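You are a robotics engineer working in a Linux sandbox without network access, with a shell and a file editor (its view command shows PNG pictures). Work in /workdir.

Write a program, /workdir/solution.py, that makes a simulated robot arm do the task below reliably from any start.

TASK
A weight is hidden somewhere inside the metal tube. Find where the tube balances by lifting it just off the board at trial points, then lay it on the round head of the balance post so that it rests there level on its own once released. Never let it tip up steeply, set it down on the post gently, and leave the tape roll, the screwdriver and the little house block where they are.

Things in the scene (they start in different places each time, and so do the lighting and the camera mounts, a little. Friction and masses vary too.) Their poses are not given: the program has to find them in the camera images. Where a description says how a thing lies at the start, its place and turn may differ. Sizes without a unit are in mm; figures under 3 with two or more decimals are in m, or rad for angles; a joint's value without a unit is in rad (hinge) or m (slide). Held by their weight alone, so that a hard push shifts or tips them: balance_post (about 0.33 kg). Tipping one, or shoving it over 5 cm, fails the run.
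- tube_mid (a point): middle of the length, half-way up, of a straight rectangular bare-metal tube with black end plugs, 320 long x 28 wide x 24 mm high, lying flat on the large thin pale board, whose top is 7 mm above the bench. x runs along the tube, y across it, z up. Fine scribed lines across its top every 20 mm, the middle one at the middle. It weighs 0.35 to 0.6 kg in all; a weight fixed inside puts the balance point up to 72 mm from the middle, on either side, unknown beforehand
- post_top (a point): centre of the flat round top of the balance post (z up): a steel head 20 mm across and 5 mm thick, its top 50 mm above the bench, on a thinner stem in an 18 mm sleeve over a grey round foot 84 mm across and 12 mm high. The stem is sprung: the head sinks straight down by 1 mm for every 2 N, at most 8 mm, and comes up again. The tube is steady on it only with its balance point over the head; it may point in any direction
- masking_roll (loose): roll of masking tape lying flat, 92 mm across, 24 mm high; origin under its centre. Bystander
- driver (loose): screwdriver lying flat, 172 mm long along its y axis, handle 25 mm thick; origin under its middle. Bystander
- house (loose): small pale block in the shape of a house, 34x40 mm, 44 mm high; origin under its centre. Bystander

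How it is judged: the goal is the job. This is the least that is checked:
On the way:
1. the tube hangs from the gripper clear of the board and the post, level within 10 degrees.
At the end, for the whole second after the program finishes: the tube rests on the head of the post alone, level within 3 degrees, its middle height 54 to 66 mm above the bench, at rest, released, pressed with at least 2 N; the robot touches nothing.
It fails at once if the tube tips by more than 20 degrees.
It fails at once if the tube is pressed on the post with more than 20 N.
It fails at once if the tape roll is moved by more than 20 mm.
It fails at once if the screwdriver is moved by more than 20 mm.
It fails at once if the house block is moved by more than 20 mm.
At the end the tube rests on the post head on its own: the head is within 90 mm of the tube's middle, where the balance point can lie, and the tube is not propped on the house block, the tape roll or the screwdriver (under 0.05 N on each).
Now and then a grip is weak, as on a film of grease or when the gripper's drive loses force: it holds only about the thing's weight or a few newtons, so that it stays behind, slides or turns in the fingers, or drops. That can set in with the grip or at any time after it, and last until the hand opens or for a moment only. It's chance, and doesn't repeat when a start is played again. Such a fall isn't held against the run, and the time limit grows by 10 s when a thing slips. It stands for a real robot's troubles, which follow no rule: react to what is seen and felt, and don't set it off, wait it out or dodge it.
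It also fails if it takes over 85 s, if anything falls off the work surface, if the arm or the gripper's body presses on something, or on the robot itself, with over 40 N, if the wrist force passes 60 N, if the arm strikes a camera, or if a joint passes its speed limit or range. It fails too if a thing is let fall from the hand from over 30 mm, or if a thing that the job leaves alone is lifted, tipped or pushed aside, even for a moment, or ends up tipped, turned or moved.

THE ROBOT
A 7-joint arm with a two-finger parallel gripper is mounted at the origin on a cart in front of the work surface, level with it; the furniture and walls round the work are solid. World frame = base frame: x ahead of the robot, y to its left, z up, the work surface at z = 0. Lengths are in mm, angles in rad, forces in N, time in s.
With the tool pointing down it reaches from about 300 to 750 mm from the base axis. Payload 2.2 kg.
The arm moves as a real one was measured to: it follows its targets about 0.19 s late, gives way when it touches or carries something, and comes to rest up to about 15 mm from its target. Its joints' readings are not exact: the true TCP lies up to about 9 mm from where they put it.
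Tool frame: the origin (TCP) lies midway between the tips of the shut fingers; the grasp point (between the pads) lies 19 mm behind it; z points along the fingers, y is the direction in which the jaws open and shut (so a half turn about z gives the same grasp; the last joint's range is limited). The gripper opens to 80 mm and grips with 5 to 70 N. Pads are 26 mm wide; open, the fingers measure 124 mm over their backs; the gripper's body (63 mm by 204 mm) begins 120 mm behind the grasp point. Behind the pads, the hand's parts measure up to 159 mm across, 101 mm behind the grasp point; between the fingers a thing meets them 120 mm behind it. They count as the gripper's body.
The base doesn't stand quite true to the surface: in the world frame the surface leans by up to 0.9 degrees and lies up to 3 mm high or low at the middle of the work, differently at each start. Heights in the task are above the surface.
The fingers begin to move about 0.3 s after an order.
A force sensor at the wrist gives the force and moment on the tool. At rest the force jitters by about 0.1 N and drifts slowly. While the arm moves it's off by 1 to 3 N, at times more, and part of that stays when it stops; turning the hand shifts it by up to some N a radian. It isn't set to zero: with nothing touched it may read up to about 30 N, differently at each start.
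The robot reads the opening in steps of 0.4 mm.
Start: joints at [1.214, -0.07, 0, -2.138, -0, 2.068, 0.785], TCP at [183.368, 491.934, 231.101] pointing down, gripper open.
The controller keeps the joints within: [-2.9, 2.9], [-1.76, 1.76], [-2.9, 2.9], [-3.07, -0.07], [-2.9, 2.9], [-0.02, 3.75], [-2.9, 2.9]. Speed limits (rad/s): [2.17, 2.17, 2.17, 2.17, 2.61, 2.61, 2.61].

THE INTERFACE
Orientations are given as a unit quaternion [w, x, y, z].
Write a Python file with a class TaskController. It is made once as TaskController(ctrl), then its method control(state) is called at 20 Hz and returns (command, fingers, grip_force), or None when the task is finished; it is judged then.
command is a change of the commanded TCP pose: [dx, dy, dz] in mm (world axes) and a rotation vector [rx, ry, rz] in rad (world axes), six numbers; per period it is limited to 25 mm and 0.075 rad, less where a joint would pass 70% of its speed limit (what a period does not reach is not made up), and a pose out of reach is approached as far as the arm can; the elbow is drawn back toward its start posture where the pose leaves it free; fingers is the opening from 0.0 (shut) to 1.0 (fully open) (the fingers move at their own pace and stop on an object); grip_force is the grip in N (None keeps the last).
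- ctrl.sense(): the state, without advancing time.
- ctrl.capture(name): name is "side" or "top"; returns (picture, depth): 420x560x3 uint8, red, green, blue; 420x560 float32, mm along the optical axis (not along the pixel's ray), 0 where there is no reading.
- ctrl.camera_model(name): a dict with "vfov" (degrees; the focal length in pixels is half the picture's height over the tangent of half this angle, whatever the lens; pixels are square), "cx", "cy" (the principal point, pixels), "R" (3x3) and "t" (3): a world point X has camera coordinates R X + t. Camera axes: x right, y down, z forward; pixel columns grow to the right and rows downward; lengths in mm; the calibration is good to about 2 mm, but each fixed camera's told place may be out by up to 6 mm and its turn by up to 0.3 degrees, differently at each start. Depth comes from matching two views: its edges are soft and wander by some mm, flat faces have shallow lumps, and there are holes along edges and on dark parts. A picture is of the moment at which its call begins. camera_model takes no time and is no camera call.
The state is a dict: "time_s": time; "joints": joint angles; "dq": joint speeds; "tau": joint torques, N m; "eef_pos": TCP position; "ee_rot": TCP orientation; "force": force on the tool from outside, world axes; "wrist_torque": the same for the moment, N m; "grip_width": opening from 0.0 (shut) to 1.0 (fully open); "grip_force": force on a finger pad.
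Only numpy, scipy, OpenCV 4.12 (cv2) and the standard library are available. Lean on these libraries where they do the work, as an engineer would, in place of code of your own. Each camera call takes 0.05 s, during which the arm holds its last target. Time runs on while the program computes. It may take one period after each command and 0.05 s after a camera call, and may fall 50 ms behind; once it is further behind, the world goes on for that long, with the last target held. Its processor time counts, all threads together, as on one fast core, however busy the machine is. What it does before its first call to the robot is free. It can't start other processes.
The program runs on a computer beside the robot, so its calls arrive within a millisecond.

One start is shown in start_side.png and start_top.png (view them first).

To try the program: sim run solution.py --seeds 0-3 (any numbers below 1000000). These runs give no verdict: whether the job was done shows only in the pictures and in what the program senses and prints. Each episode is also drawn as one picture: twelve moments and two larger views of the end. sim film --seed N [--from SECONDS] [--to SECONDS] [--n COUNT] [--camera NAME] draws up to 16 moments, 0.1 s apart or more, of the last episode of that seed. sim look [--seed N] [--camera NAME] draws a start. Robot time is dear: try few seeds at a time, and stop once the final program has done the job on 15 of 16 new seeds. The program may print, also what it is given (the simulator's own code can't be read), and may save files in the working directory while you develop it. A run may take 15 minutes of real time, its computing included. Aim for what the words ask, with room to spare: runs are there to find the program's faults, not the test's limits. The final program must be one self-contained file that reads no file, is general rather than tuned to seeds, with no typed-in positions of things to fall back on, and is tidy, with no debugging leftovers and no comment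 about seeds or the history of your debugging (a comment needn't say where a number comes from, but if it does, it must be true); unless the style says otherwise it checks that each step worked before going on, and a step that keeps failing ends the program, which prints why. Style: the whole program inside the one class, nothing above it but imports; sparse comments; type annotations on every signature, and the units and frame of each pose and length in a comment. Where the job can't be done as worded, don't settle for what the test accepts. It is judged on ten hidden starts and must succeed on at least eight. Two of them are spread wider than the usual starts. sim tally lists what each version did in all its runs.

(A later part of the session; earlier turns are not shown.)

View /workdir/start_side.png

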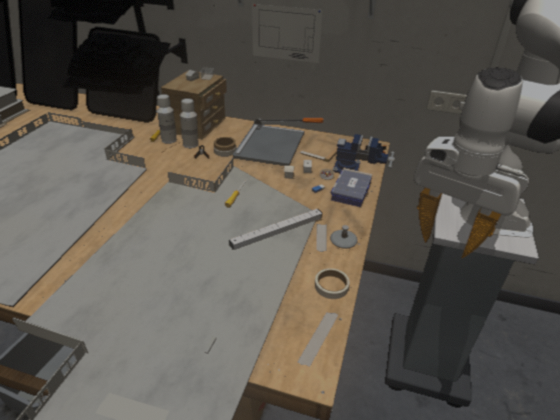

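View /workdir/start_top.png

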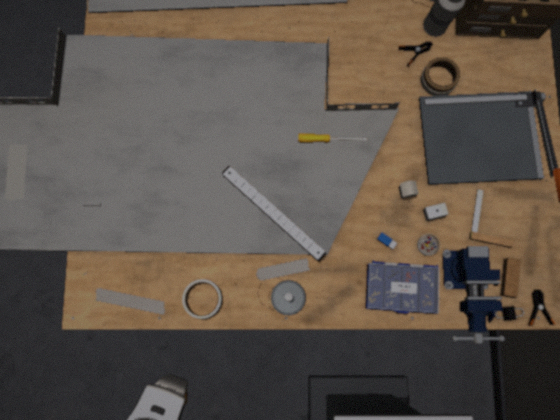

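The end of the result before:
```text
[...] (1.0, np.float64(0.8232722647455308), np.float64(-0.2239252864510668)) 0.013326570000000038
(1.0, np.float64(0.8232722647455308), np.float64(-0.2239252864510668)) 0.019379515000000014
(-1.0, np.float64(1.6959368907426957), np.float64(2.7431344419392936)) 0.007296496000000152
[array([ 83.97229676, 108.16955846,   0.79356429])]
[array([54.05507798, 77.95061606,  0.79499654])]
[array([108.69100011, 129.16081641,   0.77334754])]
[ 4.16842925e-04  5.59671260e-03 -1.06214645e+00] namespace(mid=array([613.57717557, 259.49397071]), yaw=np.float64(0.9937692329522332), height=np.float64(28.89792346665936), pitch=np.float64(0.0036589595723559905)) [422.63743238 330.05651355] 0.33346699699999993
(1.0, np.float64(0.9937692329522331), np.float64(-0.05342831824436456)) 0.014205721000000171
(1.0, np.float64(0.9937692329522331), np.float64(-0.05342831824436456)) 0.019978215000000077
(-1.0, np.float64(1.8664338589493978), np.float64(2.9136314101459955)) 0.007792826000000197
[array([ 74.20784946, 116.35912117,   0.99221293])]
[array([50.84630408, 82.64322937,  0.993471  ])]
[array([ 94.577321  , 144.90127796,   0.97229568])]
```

```bash
cd /workdir; python3 mkdev.py; sim run dev.py --seeds 0-2
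```

```text
seed 0: ran (38.79 s, 0.64 s of it while the program computed)
  peaks (forces smoothed over 0.04 s; joint_speed as a share of its limit): {'wrist_N': 6.34, 'joint_speed': 0.5}
  printed:
    0.0 tube [613.76 259.63] yaw 56.9 h 29.0 pitch 0.3
    post [422.63 330.1 ]
    Trial lift: 4.66 N, balance point -64.6 mm from the grip.
    13.1 release err [-0.68 -0.53  0.  ] h 9.8
    Trial lift: 4.74 N, balance point -4.3 mm from the grip.
    19.9 plan 1.0 [56.85 -3.15] bal -69.0 zoff 5.9
    27.6 shift [-0.81  2.59] arm (198.3+0.9j) res [0.5  0.53 0.42 0.49]
    29.4 shift [-0.99  2.43] arm (198.6+0.9j) res [0.55 0.56 0.54 0.3  0.29]
    30.0 shift [-1.06  2.36] arm (198.7+0.9j) res [0.57 0.58 0.59 0.22 0.21 0.21]
    34.1 release err [ 0.84  0.98 -0.27] h 49.8
    37.0 tube [489.48 328.4 ] yaw -3.1 h 71.3 pitch -0.6
    The tube rests level on the post.
    file r74036
seed 1: ran (38.14 s, 0.59 s of it while the program computed)
  peaks (forces smoothed over 0.04 s; joint_speed as a share of its limit): {'wrist_N': 6.64, 'joint_speed': 0.61}
  printed:
    0.0 tube [635.82 275.65] yaw 47.2 h 28.7 pitch 0.1
    post [433.52 209.69]
    Trial lift: 5.14 N, balance point +9.0 mm from the grip.
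    11.9 release err [-1.94 -1.    0.  ] h 10.2
    Trial lift: 5.08 N, balance point +0.6 mm from the grip.
    17.1 plan 1.0 [ 47.19 -12.81] bal 9.1 zoff 4.2
    25.0 shift [-8.34  9.32] arm (129.8+0.5j) res [0.05 0.07 0.09 0.06]
    26.9 shift [-8.2   9.21] arm (129.7+0.7j) res [0.05 0.05 0.17 0.13 0.22]
    28.7 shift [-8.3   9.13] arm (129.9+0.7j) res [0.02 0.04 0.14 0.19 0.27 0.27]
    33.5 release err [ 0.31  0.39 -0.37] h 50.7
    36.4 tube [431.13 209.26] yaw -12.1 h 71.4 pitch 0.1
    The tube rests level on the post.
    file r22023
seed 2: ran (37.47 s, 0.62 s of it while the program computed)
  peaks (forces smoothed over 0.04 s; joint_speed as a share of its limit): {'wrist_N': 10.38, 'joint_speed': 0.59}
  printed:
    0.0 tube [614.37 322.84] yaw 53.2 h 29.8 pitch -1.0
    post [451.98 154.6 ]
    Trial lift: 4.02 N, balance point -38.5 mm from the grip.
    12.4 release err [-2.58 -1.6   0.  ] h 9.2
    Trial lift: 4.28 N, balance point -2.9 mm from the grip.
    18.9 plan 1.0 [53.16 -6.84] bal -42.0 zoff -4.0
    26.6 shift [0.1  3.83] arm (172.1+0.3j) res [0.22 0.31 0.04 0.14]
    28.4 shift [0.03 3.94] arm (172.1+0.1j) res [0.25 0.33 0.1  0.04 0.16]
    32.8 release err [ 1.18  0.22 -0.27] h 46.9
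    35.7 tube [498.07 147.18] yaw -6.7 h 69.1 pitch -0.4
    The tube rests level on the post.
    file r5518
seed 0 drawn, picture: /workdir/pics/film_7_0.png
seed 1 drawn, picture: /workdir/pics/film_7_1.png
seed 2 drawn, picture: /workdir/pics/film_7_2.png
3 run
```

View /workdir/pics/film_7_0.png

```bash
cd /workdir; python3 pl.py data/r74036.pkl a.png; python3 pl.py data/r5518.pkl b.png
```

View /workdir/a.png

View /workdir/b.png

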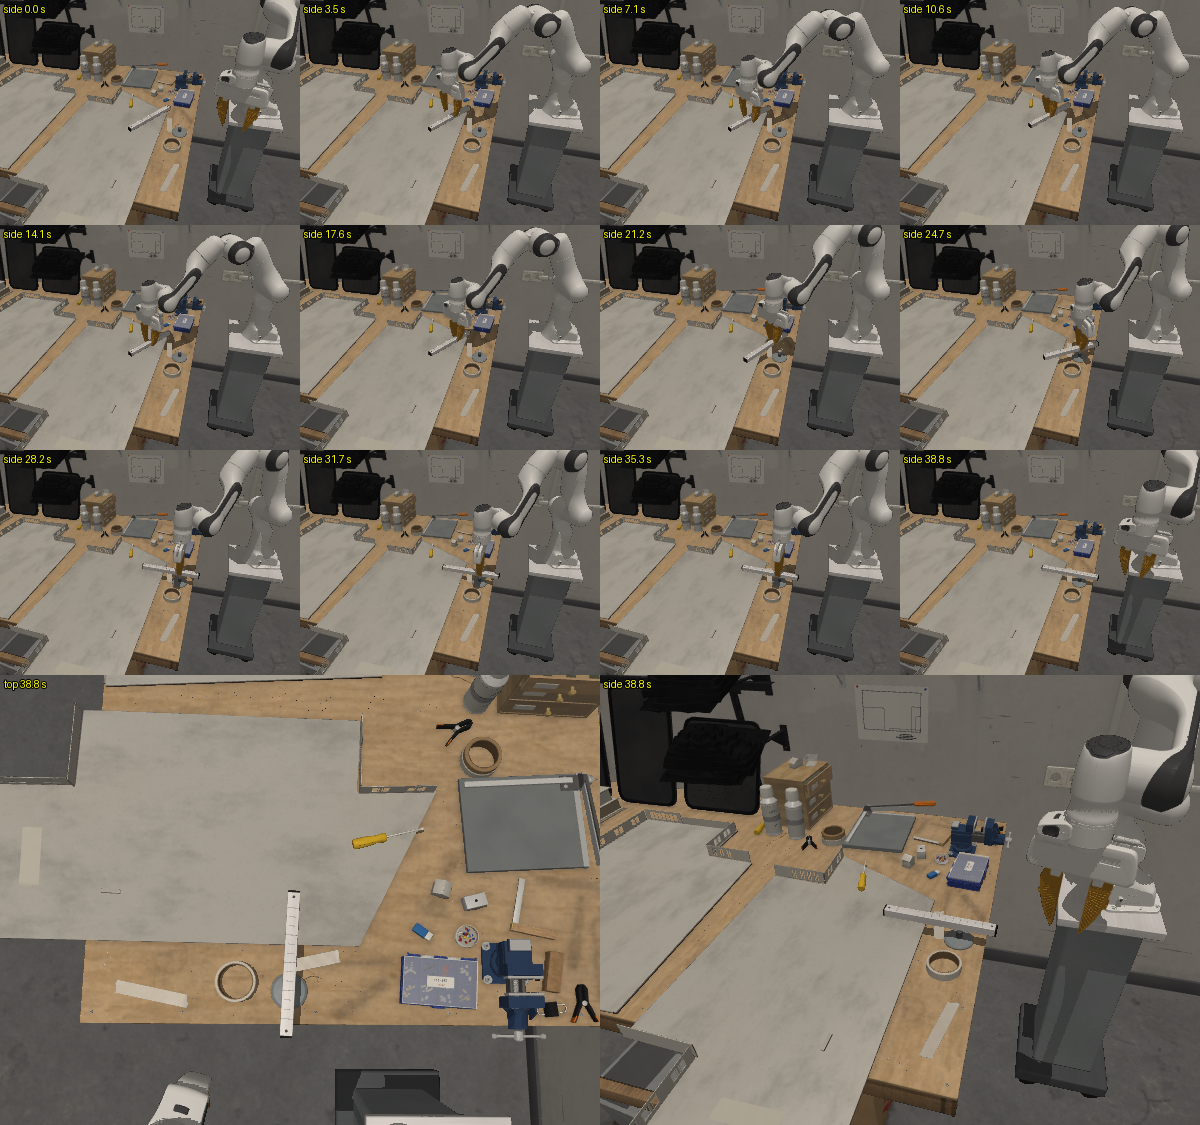

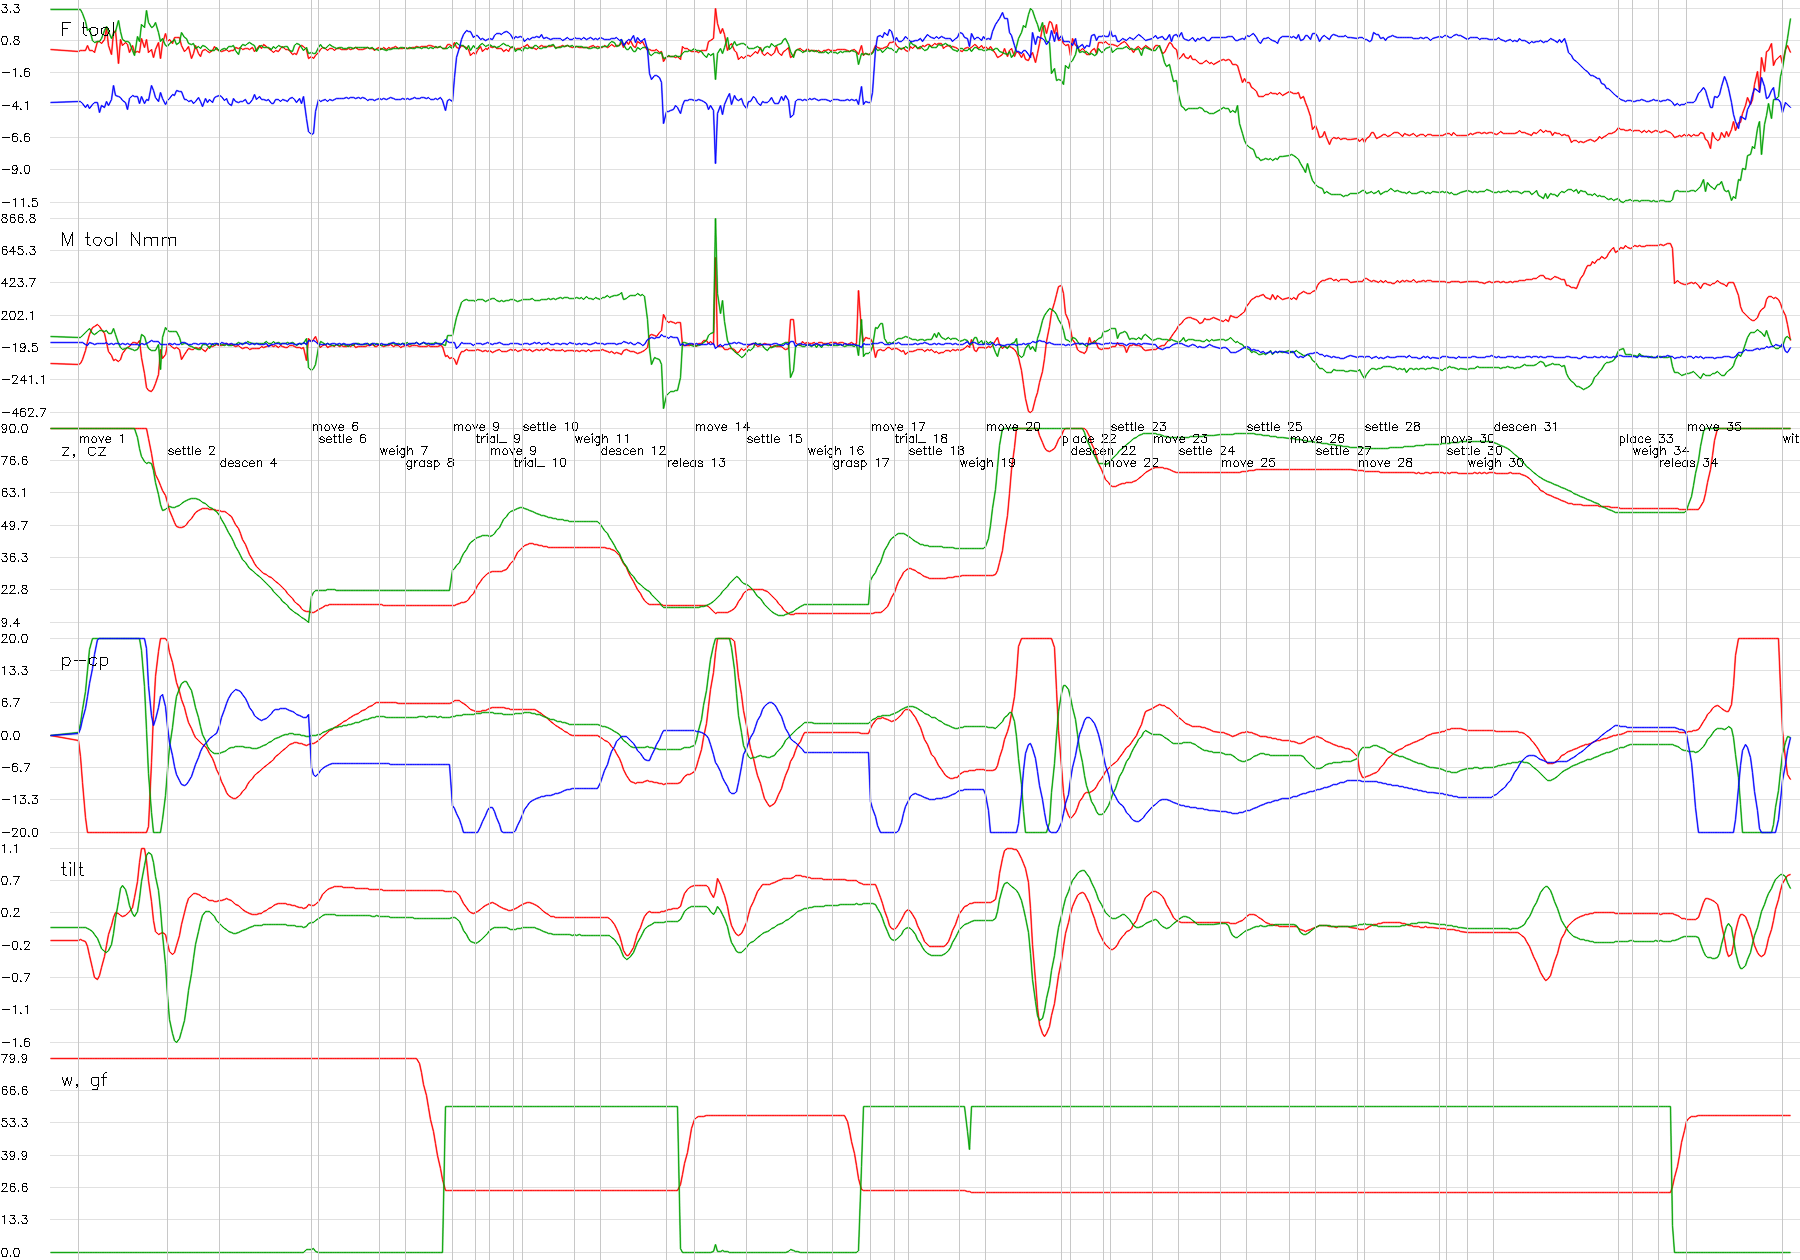

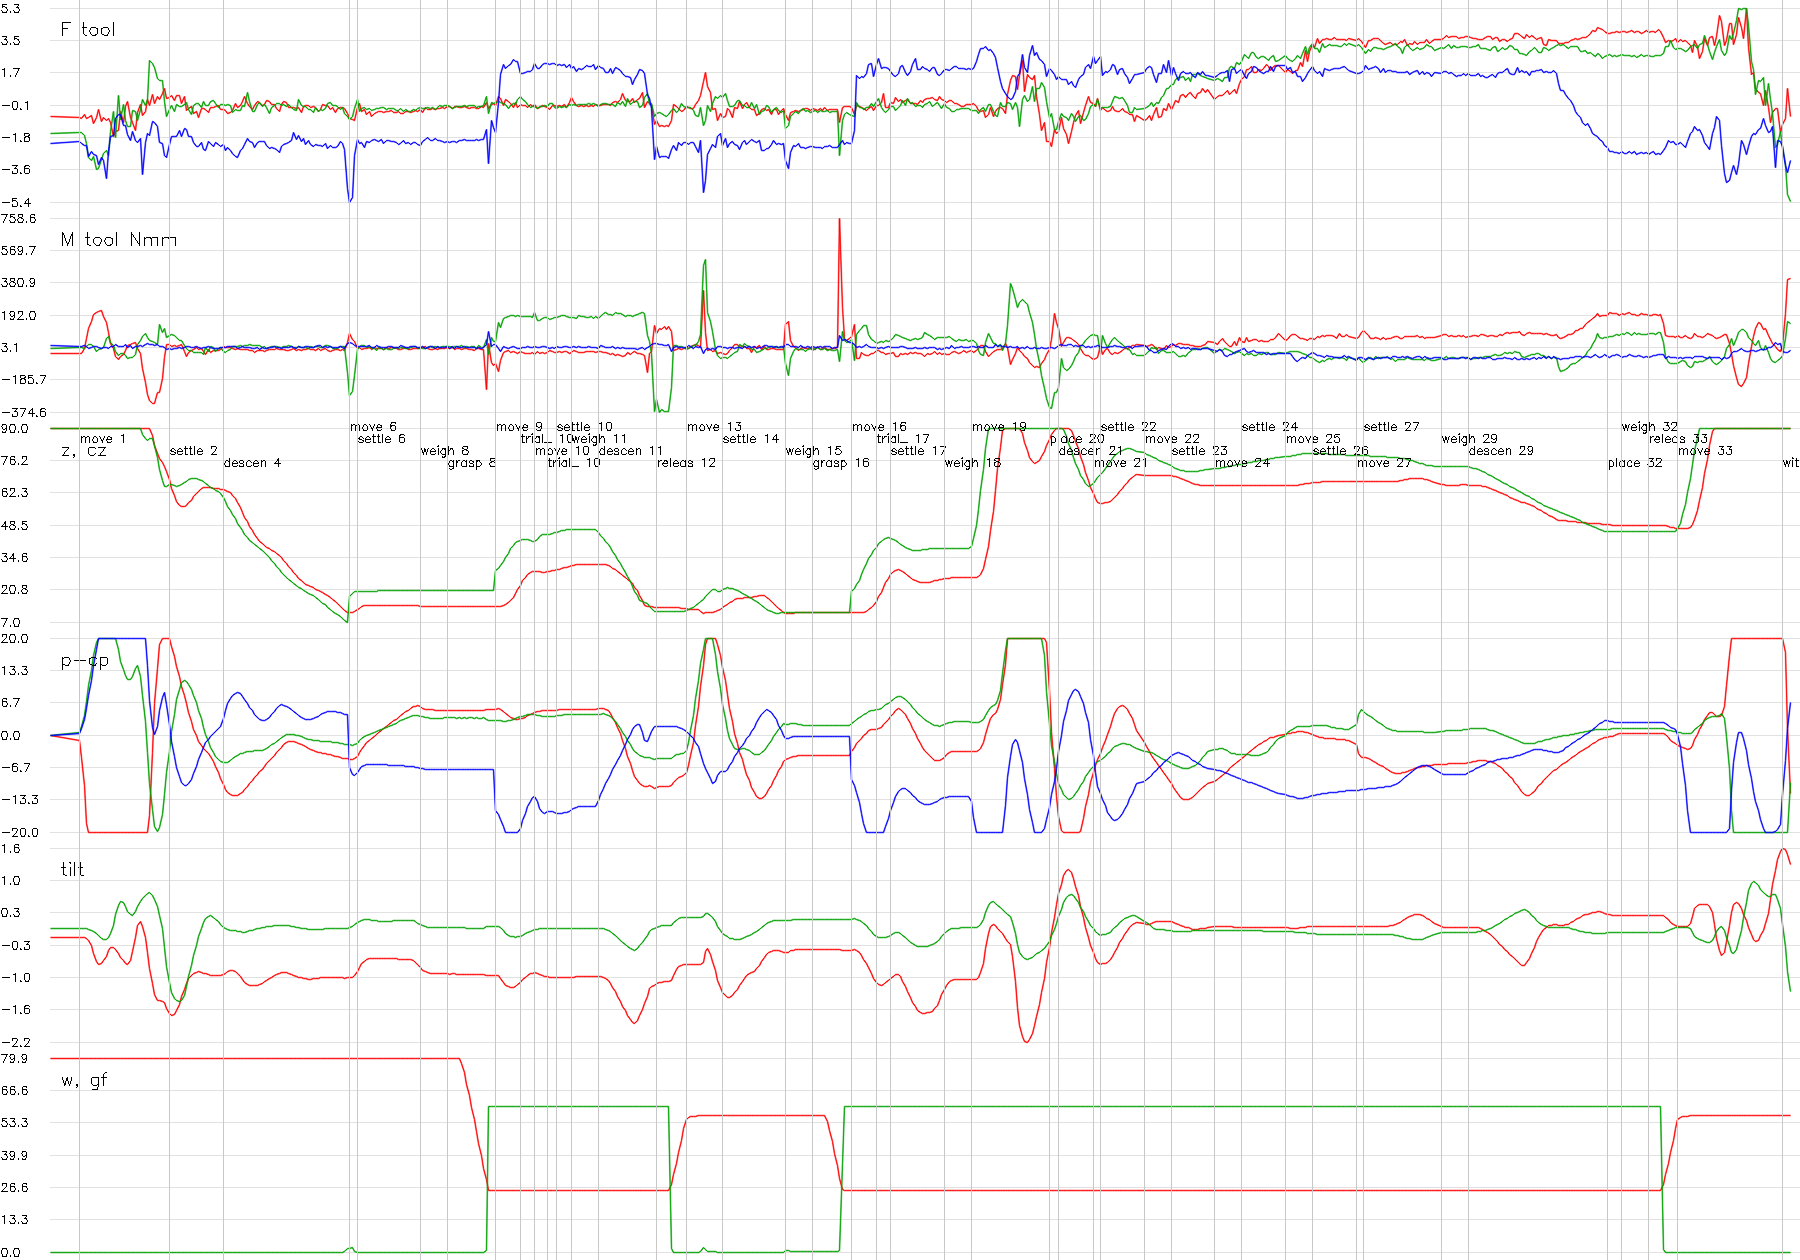

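```bash
cd /workdir; cat > idn.py <<'E'
import numpy as np,pickle,glob
from scipy.spatial.transform import Rotation as Rot
from scipy import optimize as op, signal
np.set_printoptions(precision=3,suppress=True,linewidth=200)
def fk(q):
    a=[0,0,0,82.5,-82.5,0,88];d=[333,0,316,0,384,0,0];al=np.pi/2*np.array([0,-1,1,1,-1,1,1])
    T=np.eye(4);Z=[];O=[]
    for i in range(7):
        c,s,ca,sa=np.cos(q[i]),np.sin(q[i]),np.cos(al[i]),np.sin(al[i])
        T=T@np.array([[c,-s,0,a[i]],[s*ca,c*ca,-sa,-sa*d[i]],[s*sa,c*sa,ca,ca*d[i]],[0,0,0,1]]);Z.append(T[:3,2]);O.append(T[:3,3])
    return T,np.array(Z),np.array(O)
for fn in glob.glob('data/r*')[:3]+glob.glob('data/e*')[:1]:
    log=pickle.load(open(fn,'rb'))[0][1:]
    T,_,_=fk(log[0]['joints']);print(T[:3,:3].T@(log[0]['eef_pos']-T[:3,3]))
    p=np.array([l['eef_pos'] for l in log]);c=np.array([l['cp'] for l in log])
    best=[]
    for n in(0,1,2,3):
      for a in np.arange(.15,1,.05):
        m=signal.lfilter([0]*n+[a],[1,a-1],c-c[0],axis=0)+c[0]
        e=np.diff(m-p,axis=0);best.append((np.sqrt((e**2).mean()),n,a))
    print(sorted(best)[:4], np.diff([l['time_s'] for l in log]).max())
    m=signal.lfilter([0]*2+[.4],[1,-.6],c-c[0],axis=0)
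log=pickle.load(open('data/r74036.pkl','rb'))[0]
for l in log[:70]+log[245:300]:print(round(l['time_s'],2),l['tag'],l['ref'],l['cp'],l['eef_pos'])
E
python3 idn.py
```

```text
[ -0.   -0.  312.3]
[(np.float64(0.5751839371784055), 3, np.float64(0.45000000000000007)), (np.float64(0.5828043694406015), 3, np.float64(0.5000000000000001)), (np.float64(0.5907472136328953), 3, np.float64(0.40000000000000013)), (np.float64(0.6042024678791579), 3, np.float64(0.5500000000000002))] 0.15000000000000213
[ -0.   -0.  312.3]
[(np.float64(0.5552264627557228), 3, np.float64(0.45000000000000007)), (np.float64(0.5554644590048591), 3, np.float64(0.40000000000000013)), (np.float64(0.5766970714265851), 3, np.float64(0.5000000000000001)), (np.float64(0.5907770037352171), 3, np.float64(0.3500000000000001))] 0.15000000000000213
[ -0.   -0.  312.3]
[(np.float64(0.5831137215951155), 3, np.float64(0.40000000000000013)), (np.float64(0.5887079981777189), 3, np.float64(0.45000000000000007)), (np.float64(0.6091025412044457), 3, np.float64(0.3500000000000001)), (np.float64(0.613023997439816), 3, np.float64(0.5000000000000001))] 0.15000000000000213
[ -0.   -0.  312.3]
[(np.float64(0.22089951653073486), 3, np.float64(0.45000000000000007)), (np.float64(0.22099523201417867), 3, np.float64(0.40000000000000013)), (np.float64(0.22384991159997814), 3, np.float64(0.5000000000000001)), (np.float64(0.22676361386488408), 3, np.float64(0.3500000000000001))] 0.3500000000000014
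0.0 job [183.054 491.105 229.742] [183.054 491.105 229.742] [183.054 491.105 229.742]
0.6 move [184.159 490.511 229.39 ] [184.159 490.511 229.39 ] [183.045 491.104 229.727]
0.65 move [187.462 488.736 228.338] [187.464 488.736 228.341] [183.059 491.108 229.738]
0.7 move [192.93  485.797 226.597] [192.931 485.796 226.601] [183.099 491.081 229.735]
0.75 move [200.506 481.725 224.185] [200.499 481.729 224.19 ] [183.446 490.785 229.563]
0.8 move [210.114 476.562 221.127] [210.228 476.519 221.102] [184.67  489.817 229.038]
0.85 move [221.653 470.36  217.453] [222.242 470.133 217.309] [187.411 487.778 228.019]
0.9 move [235.006 463.184 213.202] [236.533 462.62  212.816] [192.11  484.445 226.44 ]
0.95 move [250.036 455.107 208.417] [252.99  454.08  207.648] [199.323 480.106 224.269]
1.0 move [266.588 446.211 203.147] [271.377 444.582 201.844] [209.327 474.822 221.435]
1.05 move [284.493 436.588 197.447] [291.377 434.201 195.467] [222.118 468.418 217.902]
1.1 move [303.567 426.338 191.375] [311.816 423.493 188.862] [237.515 460.782 213.569]
1.15 move [323.614 415.564 184.992] [332.194 412.71  182.196] [255.198 451.926 208.561]
1.2 move [344.428 404.377 178.366] [352.516 401.861 175.464] [274.716 441.828 202.883]
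1.25 move [365.797 392.893 171.563] [372.799 390.975 168.674] [295.435 430.67  196.711]
1.3 move [387.5   381.23  164.653] [393.065 380.092 161.832] [316.732 418.701 190.224]
1.35 move [409.315 369.506 157.708] [413.341 369.255 154.941] [337.989 406.132 183.373]
1.4 move [431.018 357.842 150.799] [433.662 358.519 148.028] [358.653 392.92  176.074]
1.45 move [452.386 346.358 143.996] [454.086 347.964 141.14 ] [378.555 379.438 168.685]
1.5 move [473.201 335.172 137.369] [474.662 337.668 134.313] [397.691 366.455 161.568]
1.55 move [493.248 324.398 130.987] [495.409 327.667 127.563] [416.206 354.395 154.816]
1.6 move [512.322 314.147 124.915] [516.317 317.953 120.893] [434.52  343.231 148.493]
1.65 move [530.227 304.524 119.214] [537.36  308.492 114.286] [452.936 332.766 142.505]
1.7 move [546.779 295.629 113.945] [558.508 299.24  107.716] [471.675 322.849 136.789]
1.75 move [561.809 287.551 109.16 ] [579.627 290.002 101.033] [490.891 313.348 131.188]
1.8 move [575.162 280.375 104.909] [600.273 280.16   93.762] [511.043 304.375 125.652]
1.85 move [586.701 274.173 101.235] [620.51  269.876  85.97 ] [532.078 295.688 120.006]
1.9 move [596.308 269.01   98.176] [631.308 264.097  81.422] [553.824 286.89  114.042]
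1.95 move [603.885 264.938  95.764] [638.885 260.138  78.18 ] [575.605 277.537 107.518]
2.0 move [609.353 262.     94.023] [644.277 257.682  75.995] [595.608 267.632 100.424]
2.05 move [612.656 260.224  92.972] [646.066 257.018  75.082] [612.417 258.106  92.973]
2.1 move [613.761 259.631  92.62 ] [644.433 258.278  75.614] [625.542 250.282  85.781]
2.15 move [613.761 259.631  90.639] [640.751 260.77   75.331] [634.979 244.881  79.382]
2.2 move [613.761 259.631  85.09 ] [636.395 263.68   72.27 ] [640.881 242.323  74.253]
2.25 move [613.761 259.631  77.07 ] [631.596 266.723  67.433] [643.591 242.745  70.537]
2.3 move [613.761 259.631  68.169] [626.525 269.594  62.286] [643.722 245.693  68.   ]
2.35 move [613.761 259.631  60.15 ] [621.432 271.963  58.116] [641.513 250.333  65.978]
2.4 move [613.761 259.631  54.601] [616.714 273.544  55.815] [637.925 256.076  64.123]
2.45 move [613.761 259.631  52.62 ] [612.606 274.148  56.035] [633.458 261.775  61.864]
2.5 settle [613.761 259.631  52.62 ] [609.257 273.784  57.107] [628.457 266.466  58.948]
2.55 settle [613.761 259.631  52.62 ] [606.759 272.622  57.312] [623.83  270.056  55.749]
2.6 settle [613.761 259.631  52.62 ] [605.047 270.849  57.116] [619.988 272.486  52.856]
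2.65 settle [613.761 259.631  52.62 ] [603.989 268.664  57.076] [616.825 273.815  50.637]
2.7 settle [613.761 259.631  52.62 ] [603.468 266.252  57.413] [614.332 274.115  49.237]
2.75 settle [613.761 259.631  52.62 ] [603.371 263.79   57.988] [612.439 273.384  48.554]
2.8 settle [613.761 259.631  52.62 ] [603.596 261.452  58.68 ] [610.954 272.051  48.507]
2.85 settle [613.761 259.631  52.62 ] [604.073 259.34   59.379] [609.756 270.427  48.984]
2.9 settle [613.761 259.631  52.62 ] [604.754 257.505  59.997] [608.824 268.457  49.834]
2.95 settle [613.761 259.631  52.62 ] [605.593 256.004  60.47 ] [608.192 266.284  50.972]
3.0 settle [613.761 259.631  52.62 ] [606.54  254.873  60.751] [607.865 263.961  52.236]
3.05 settle [613.761 259.631  52.62 ] [607.542 254.137  60.816] [607.814 261.647  53.508]
3.1 settle [613.761 259.631  52.62 ] [608.553 253.794  60.665] [607.99 259.45  54.68]
3.15 settle [613.761 259.631  52.62 ] [609.534 253.825  60.315] [608.358 257.466  55.628]
3.2 settle [613.761 259.631  52.62 ] [610.453 254.193  59.803] [608.845 255.969  56.336]
3.25 settle [613.761 259.631  52.62 ] [611.288 254.816  59.172] [609.352 254.951  56.674]
3.3 settle [613.761 259.631  52.62 ] [612.038 255.611  58.482] [609.757 254.395  56.657]
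3.35 settle [613.761 259.631  52.62 ] [612.718 256.501  57.796] [609.761 254.18   56.488]
3.4 settle [613.761 259.631  52.62 ] [613.398 257.428  57.139] [609.639 254.341  56.336]
3.45 settle [613.761 259.631  52.62 ] [614.099 258.327  56.507] [609.351 254.756  56.141]
3.5 settle [613.761 259.631  52.62 ] [614.849 259.156  55.908] [608.996 255.313  55.93 ]
3.55 settle [613.761 259.631  52.62 ] [615.659 259.89   55.346] [608.584 255.997  55.732]
3.6 descen [613.761 259.631  51.37 ] [616.539 260.508  53.567] [608.202 256.704  55.563]
3.65 descen [613.761 259.631  50.12 ] [617.484 261.005  51.816] [607.873 257.379  55.438]
3.7 descen [613.761 259.631  48.87 ] [618.485 261.388  50.087] [607.697 258.004  55.251]
3.75 descen [613.761 259.631  47.62 ] [619.516 261.664  48.39 ] [607.759 258.559  54.875]
3.8 descen [613.761 259.631  46.37 ] [620.536 261.847  46.544] [608.038 258.981  54.168]
3.85 descen [613.761 259.631  45.12 ] [621.509 261.957  44.606] [608.519 259.328  53.113]
3.9 descen [613.761 259.631  43.87 ] [622.4   262.008  42.635] [609.223 259.53   51.706]
3.95 descen [613.761 259.631  42.62 ] [623.171 262.025  40.69 ] [610.103 259.632  50.029]
4.0 descen [613.761 259.631  41.37 ] [623.793 262.025  38.818] [611.035 259.67   48.084]
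12.8 descen [613.761 259.631  13.895] [622.553 261.7    20.779] [612.887 259.089  16.562]
12.85 descen [613.761 259.631  12.795] [622.701 261.792  19.679] [612.983 259.075  16.627]
12.9 descen [613.761 259.631  11.695] [622.833 261.887  18.579] [613.01  259.091  16.64 ]
12.95 descen [613.761 259.631  10.595] [622.961 261.978  17.479] [613.011 259.091  16.61 ]
13.0 descen [613.761 259.631   9.495] [623.089 262.07   16.379] [613.059 259.088  16.5  ]
13.05 descen [613.761 259.631   8.395] [623.208 262.162  15.279] [613.078 259.101  16.302]
13.1 releas [613.761 259.631  16.302] [623.208 262.162  15.279] [613.143 259.091  16.295]
13.15 releas [613.761 259.631  16.302] [623.208 262.162  15.279] [613.201 259.107  16.296]
13.2 releas [613.761 259.631  16.302] [623.208 262.162  15.279] [613.258 259.102  16.305]
13.25 releas [613.761 259.631  16.302] [623.208 262.162  15.279] [613.278 259.11   16.303]
13.3 releas [613.761 259.631  16.302] [623.208 262.162  15.279] [613.29  259.123  16.305]
13.35 releas [613.761 259.631  16.302] [623.208 262.162  15.279] [613.297 259.124  16.306]
13.4 releas [613.761 259.631  16.302] [623.208 262.162  15.279] [613.467 259.202  16.188]
13.45 releas [613.761 259.631  16.302] [623.208 262.162  15.279] [614.059 259.383  16.162]
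13.5 releas [613.761 259.631  16.302] [623.208 262.162  15.279] [614.622 259.561  16.161]
13.55 releas [613.761 259.631  16.302] [623.208 262.162  15.279] [614.962 259.653  16.179]
13.6 releas [613.761 259.631  16.302] [623.208 262.162  15.279] [615.128 259.678  16.166]
13.65 releas [613.761 259.631  16.302] [623.208 262.162  15.279] [615.224 259.689  16.2  ]
13.7 move [613.515 259.258  16.328] [622.713 261.78   15.323] [615.278 259.71   16.216]
13.75 move [612.785 258.15   16.408] [621.725 260.658  15.416] [615.289 259.732  16.216]
13.8 move [611.59  256.337  16.537] [620.27  258.828  15.561] [615.299 259.692  16.22 ]
13.85 move [609.963 253.869  16.714] [618.382 256.35   15.751] [615.34  259.585  16.218]
13.9 move [607.948 250.812  16.932] [616.056 253.238  15.989] [615.453 259.316  16.213]
13.95 move [605.6   247.251  17.187] [613.255 249.478  16.276] [615.661 258.711  16.179]
14.0 move [602.984 243.282  17.471] [609.947 245.105  16.621] [615.725 257.612  15.894]
14.05 move [600.17  239.014  17.776] [606.153 240.201  17.066] [615.471 255.854  15.066]
14.1 move [597.235 234.562  18.095] [601.94  234.892  17.701] [614.881 253.399  13.761]
14.15 move [594.26  230.049  18.417] [597.387 229.334  18.606] [614.493 250.956  12.84 ]
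14.2 move [591.326 225.598  18.736] [592.496 223.578  19.712] [613.846 248.972  13.376]
14.25 move [588.512 221.33   19.041] [587.357 217.617  20.765] [611.153 244.887  13.343]
14.3 move [585.896 217.361  19.325] [582.375 211.893  21.857] [607.834 239.752  13.19 ]
14.35 move [583.548 213.799  19.579] [577.72  206.682  23.   ] [604.116 233.952  13.324]
14.4 move [581.533 210.743  19.798] [573.53  202.205  24.139] [599.5   227.456  13.447]
14.45 move [579.906 208.274  19.975] [570.035 198.695  25.267] [594.532 220.754  13.718]
14.5 move [578.711 206.462  20.104] [567.372 196.306  26.349] [589.585 214.321  14.273]
14.55 move [577.98  205.354  20.183] [565.615 195.109  27.331] [584.846 208.545  15.201]
14.6 move [577.735 204.981  20.21 ] [564.806 195.11   28.139] [580.494 203.679  16.45 ]
14.65 move [577.735 204.981  19.21 ] [564.706 195.891  27.738] [576.64  199.953  17.966]
14.7 move [577.735 204.981  17.21 ] [565.058 196.998  26.102] [573.37  197.479  19.583]
14.75 move [577.735 204.981  16.21 ] [565.842 198.336  25.204] [570.854 196.257  21.149]
14.8 settle [577.735 204.981  16.21 ] [567.012 199.82   25.044] [569.067 196.148  22.311]
14.85 settle [577.735 204.981  16.21 ] [568.485 201.321  24.517] [567.913 196.813  22.888]
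14.9 settle [577.735 204.981  16.21 ] [570.155 202.71   23.552] [567.331 197.931  22.957]
14.95 settle [577.735 204.981  16.21 ] [571.924 203.908  22.405] [567.136 199.185  22.85 ]
15.0 settle [577.735 204.981  16.21 ] [573.726 204.894  21.276] [567.098 200.357  22.944]
15.05 settle [577.735 204.981  16.21 ] [575.534 205.68   20.131] [567.202 201.344  23.052]
15.1 settle [577.735 204.981  16.21 ] [577.324 206.298  18.968] [567.279 202.046  23.09 ]
15.15 settle [577.735 204.981  16.21 ] [579.102 206.797  17.798] [567.43  202.464  22.955]
15.2 settle [577.735 204.981  16.21 ] [580.854 207.225  16.652] [567.736 202.724  22.582]
15.25 settle [577.735 204.981  16.21 ] [582.554 207.609  15.568] [568.411 202.918  22.03 ]
15.3 settle [577.735 204.981  16.21 ] [584.139 207.959  14.579] [569.49  203.261  21.286]
15.35 settle [577.735 204.981  16.21 ] [585.54  208.252  13.716] [570.912 203.725  20.393]
15.4 settle [577.735 204.981  16.21 ] [586.7   208.465  13.005] [572.499 204.268  19.314]
15.45 settle [577.735 204.981  16.21 ] [587.59  208.587  12.477] [574.198 204.877  18.17 ]
15.5 settle [577.735 204.981  16.21 ] [588.191 208.604  12.144] [575.866 205.462  16.954]
```

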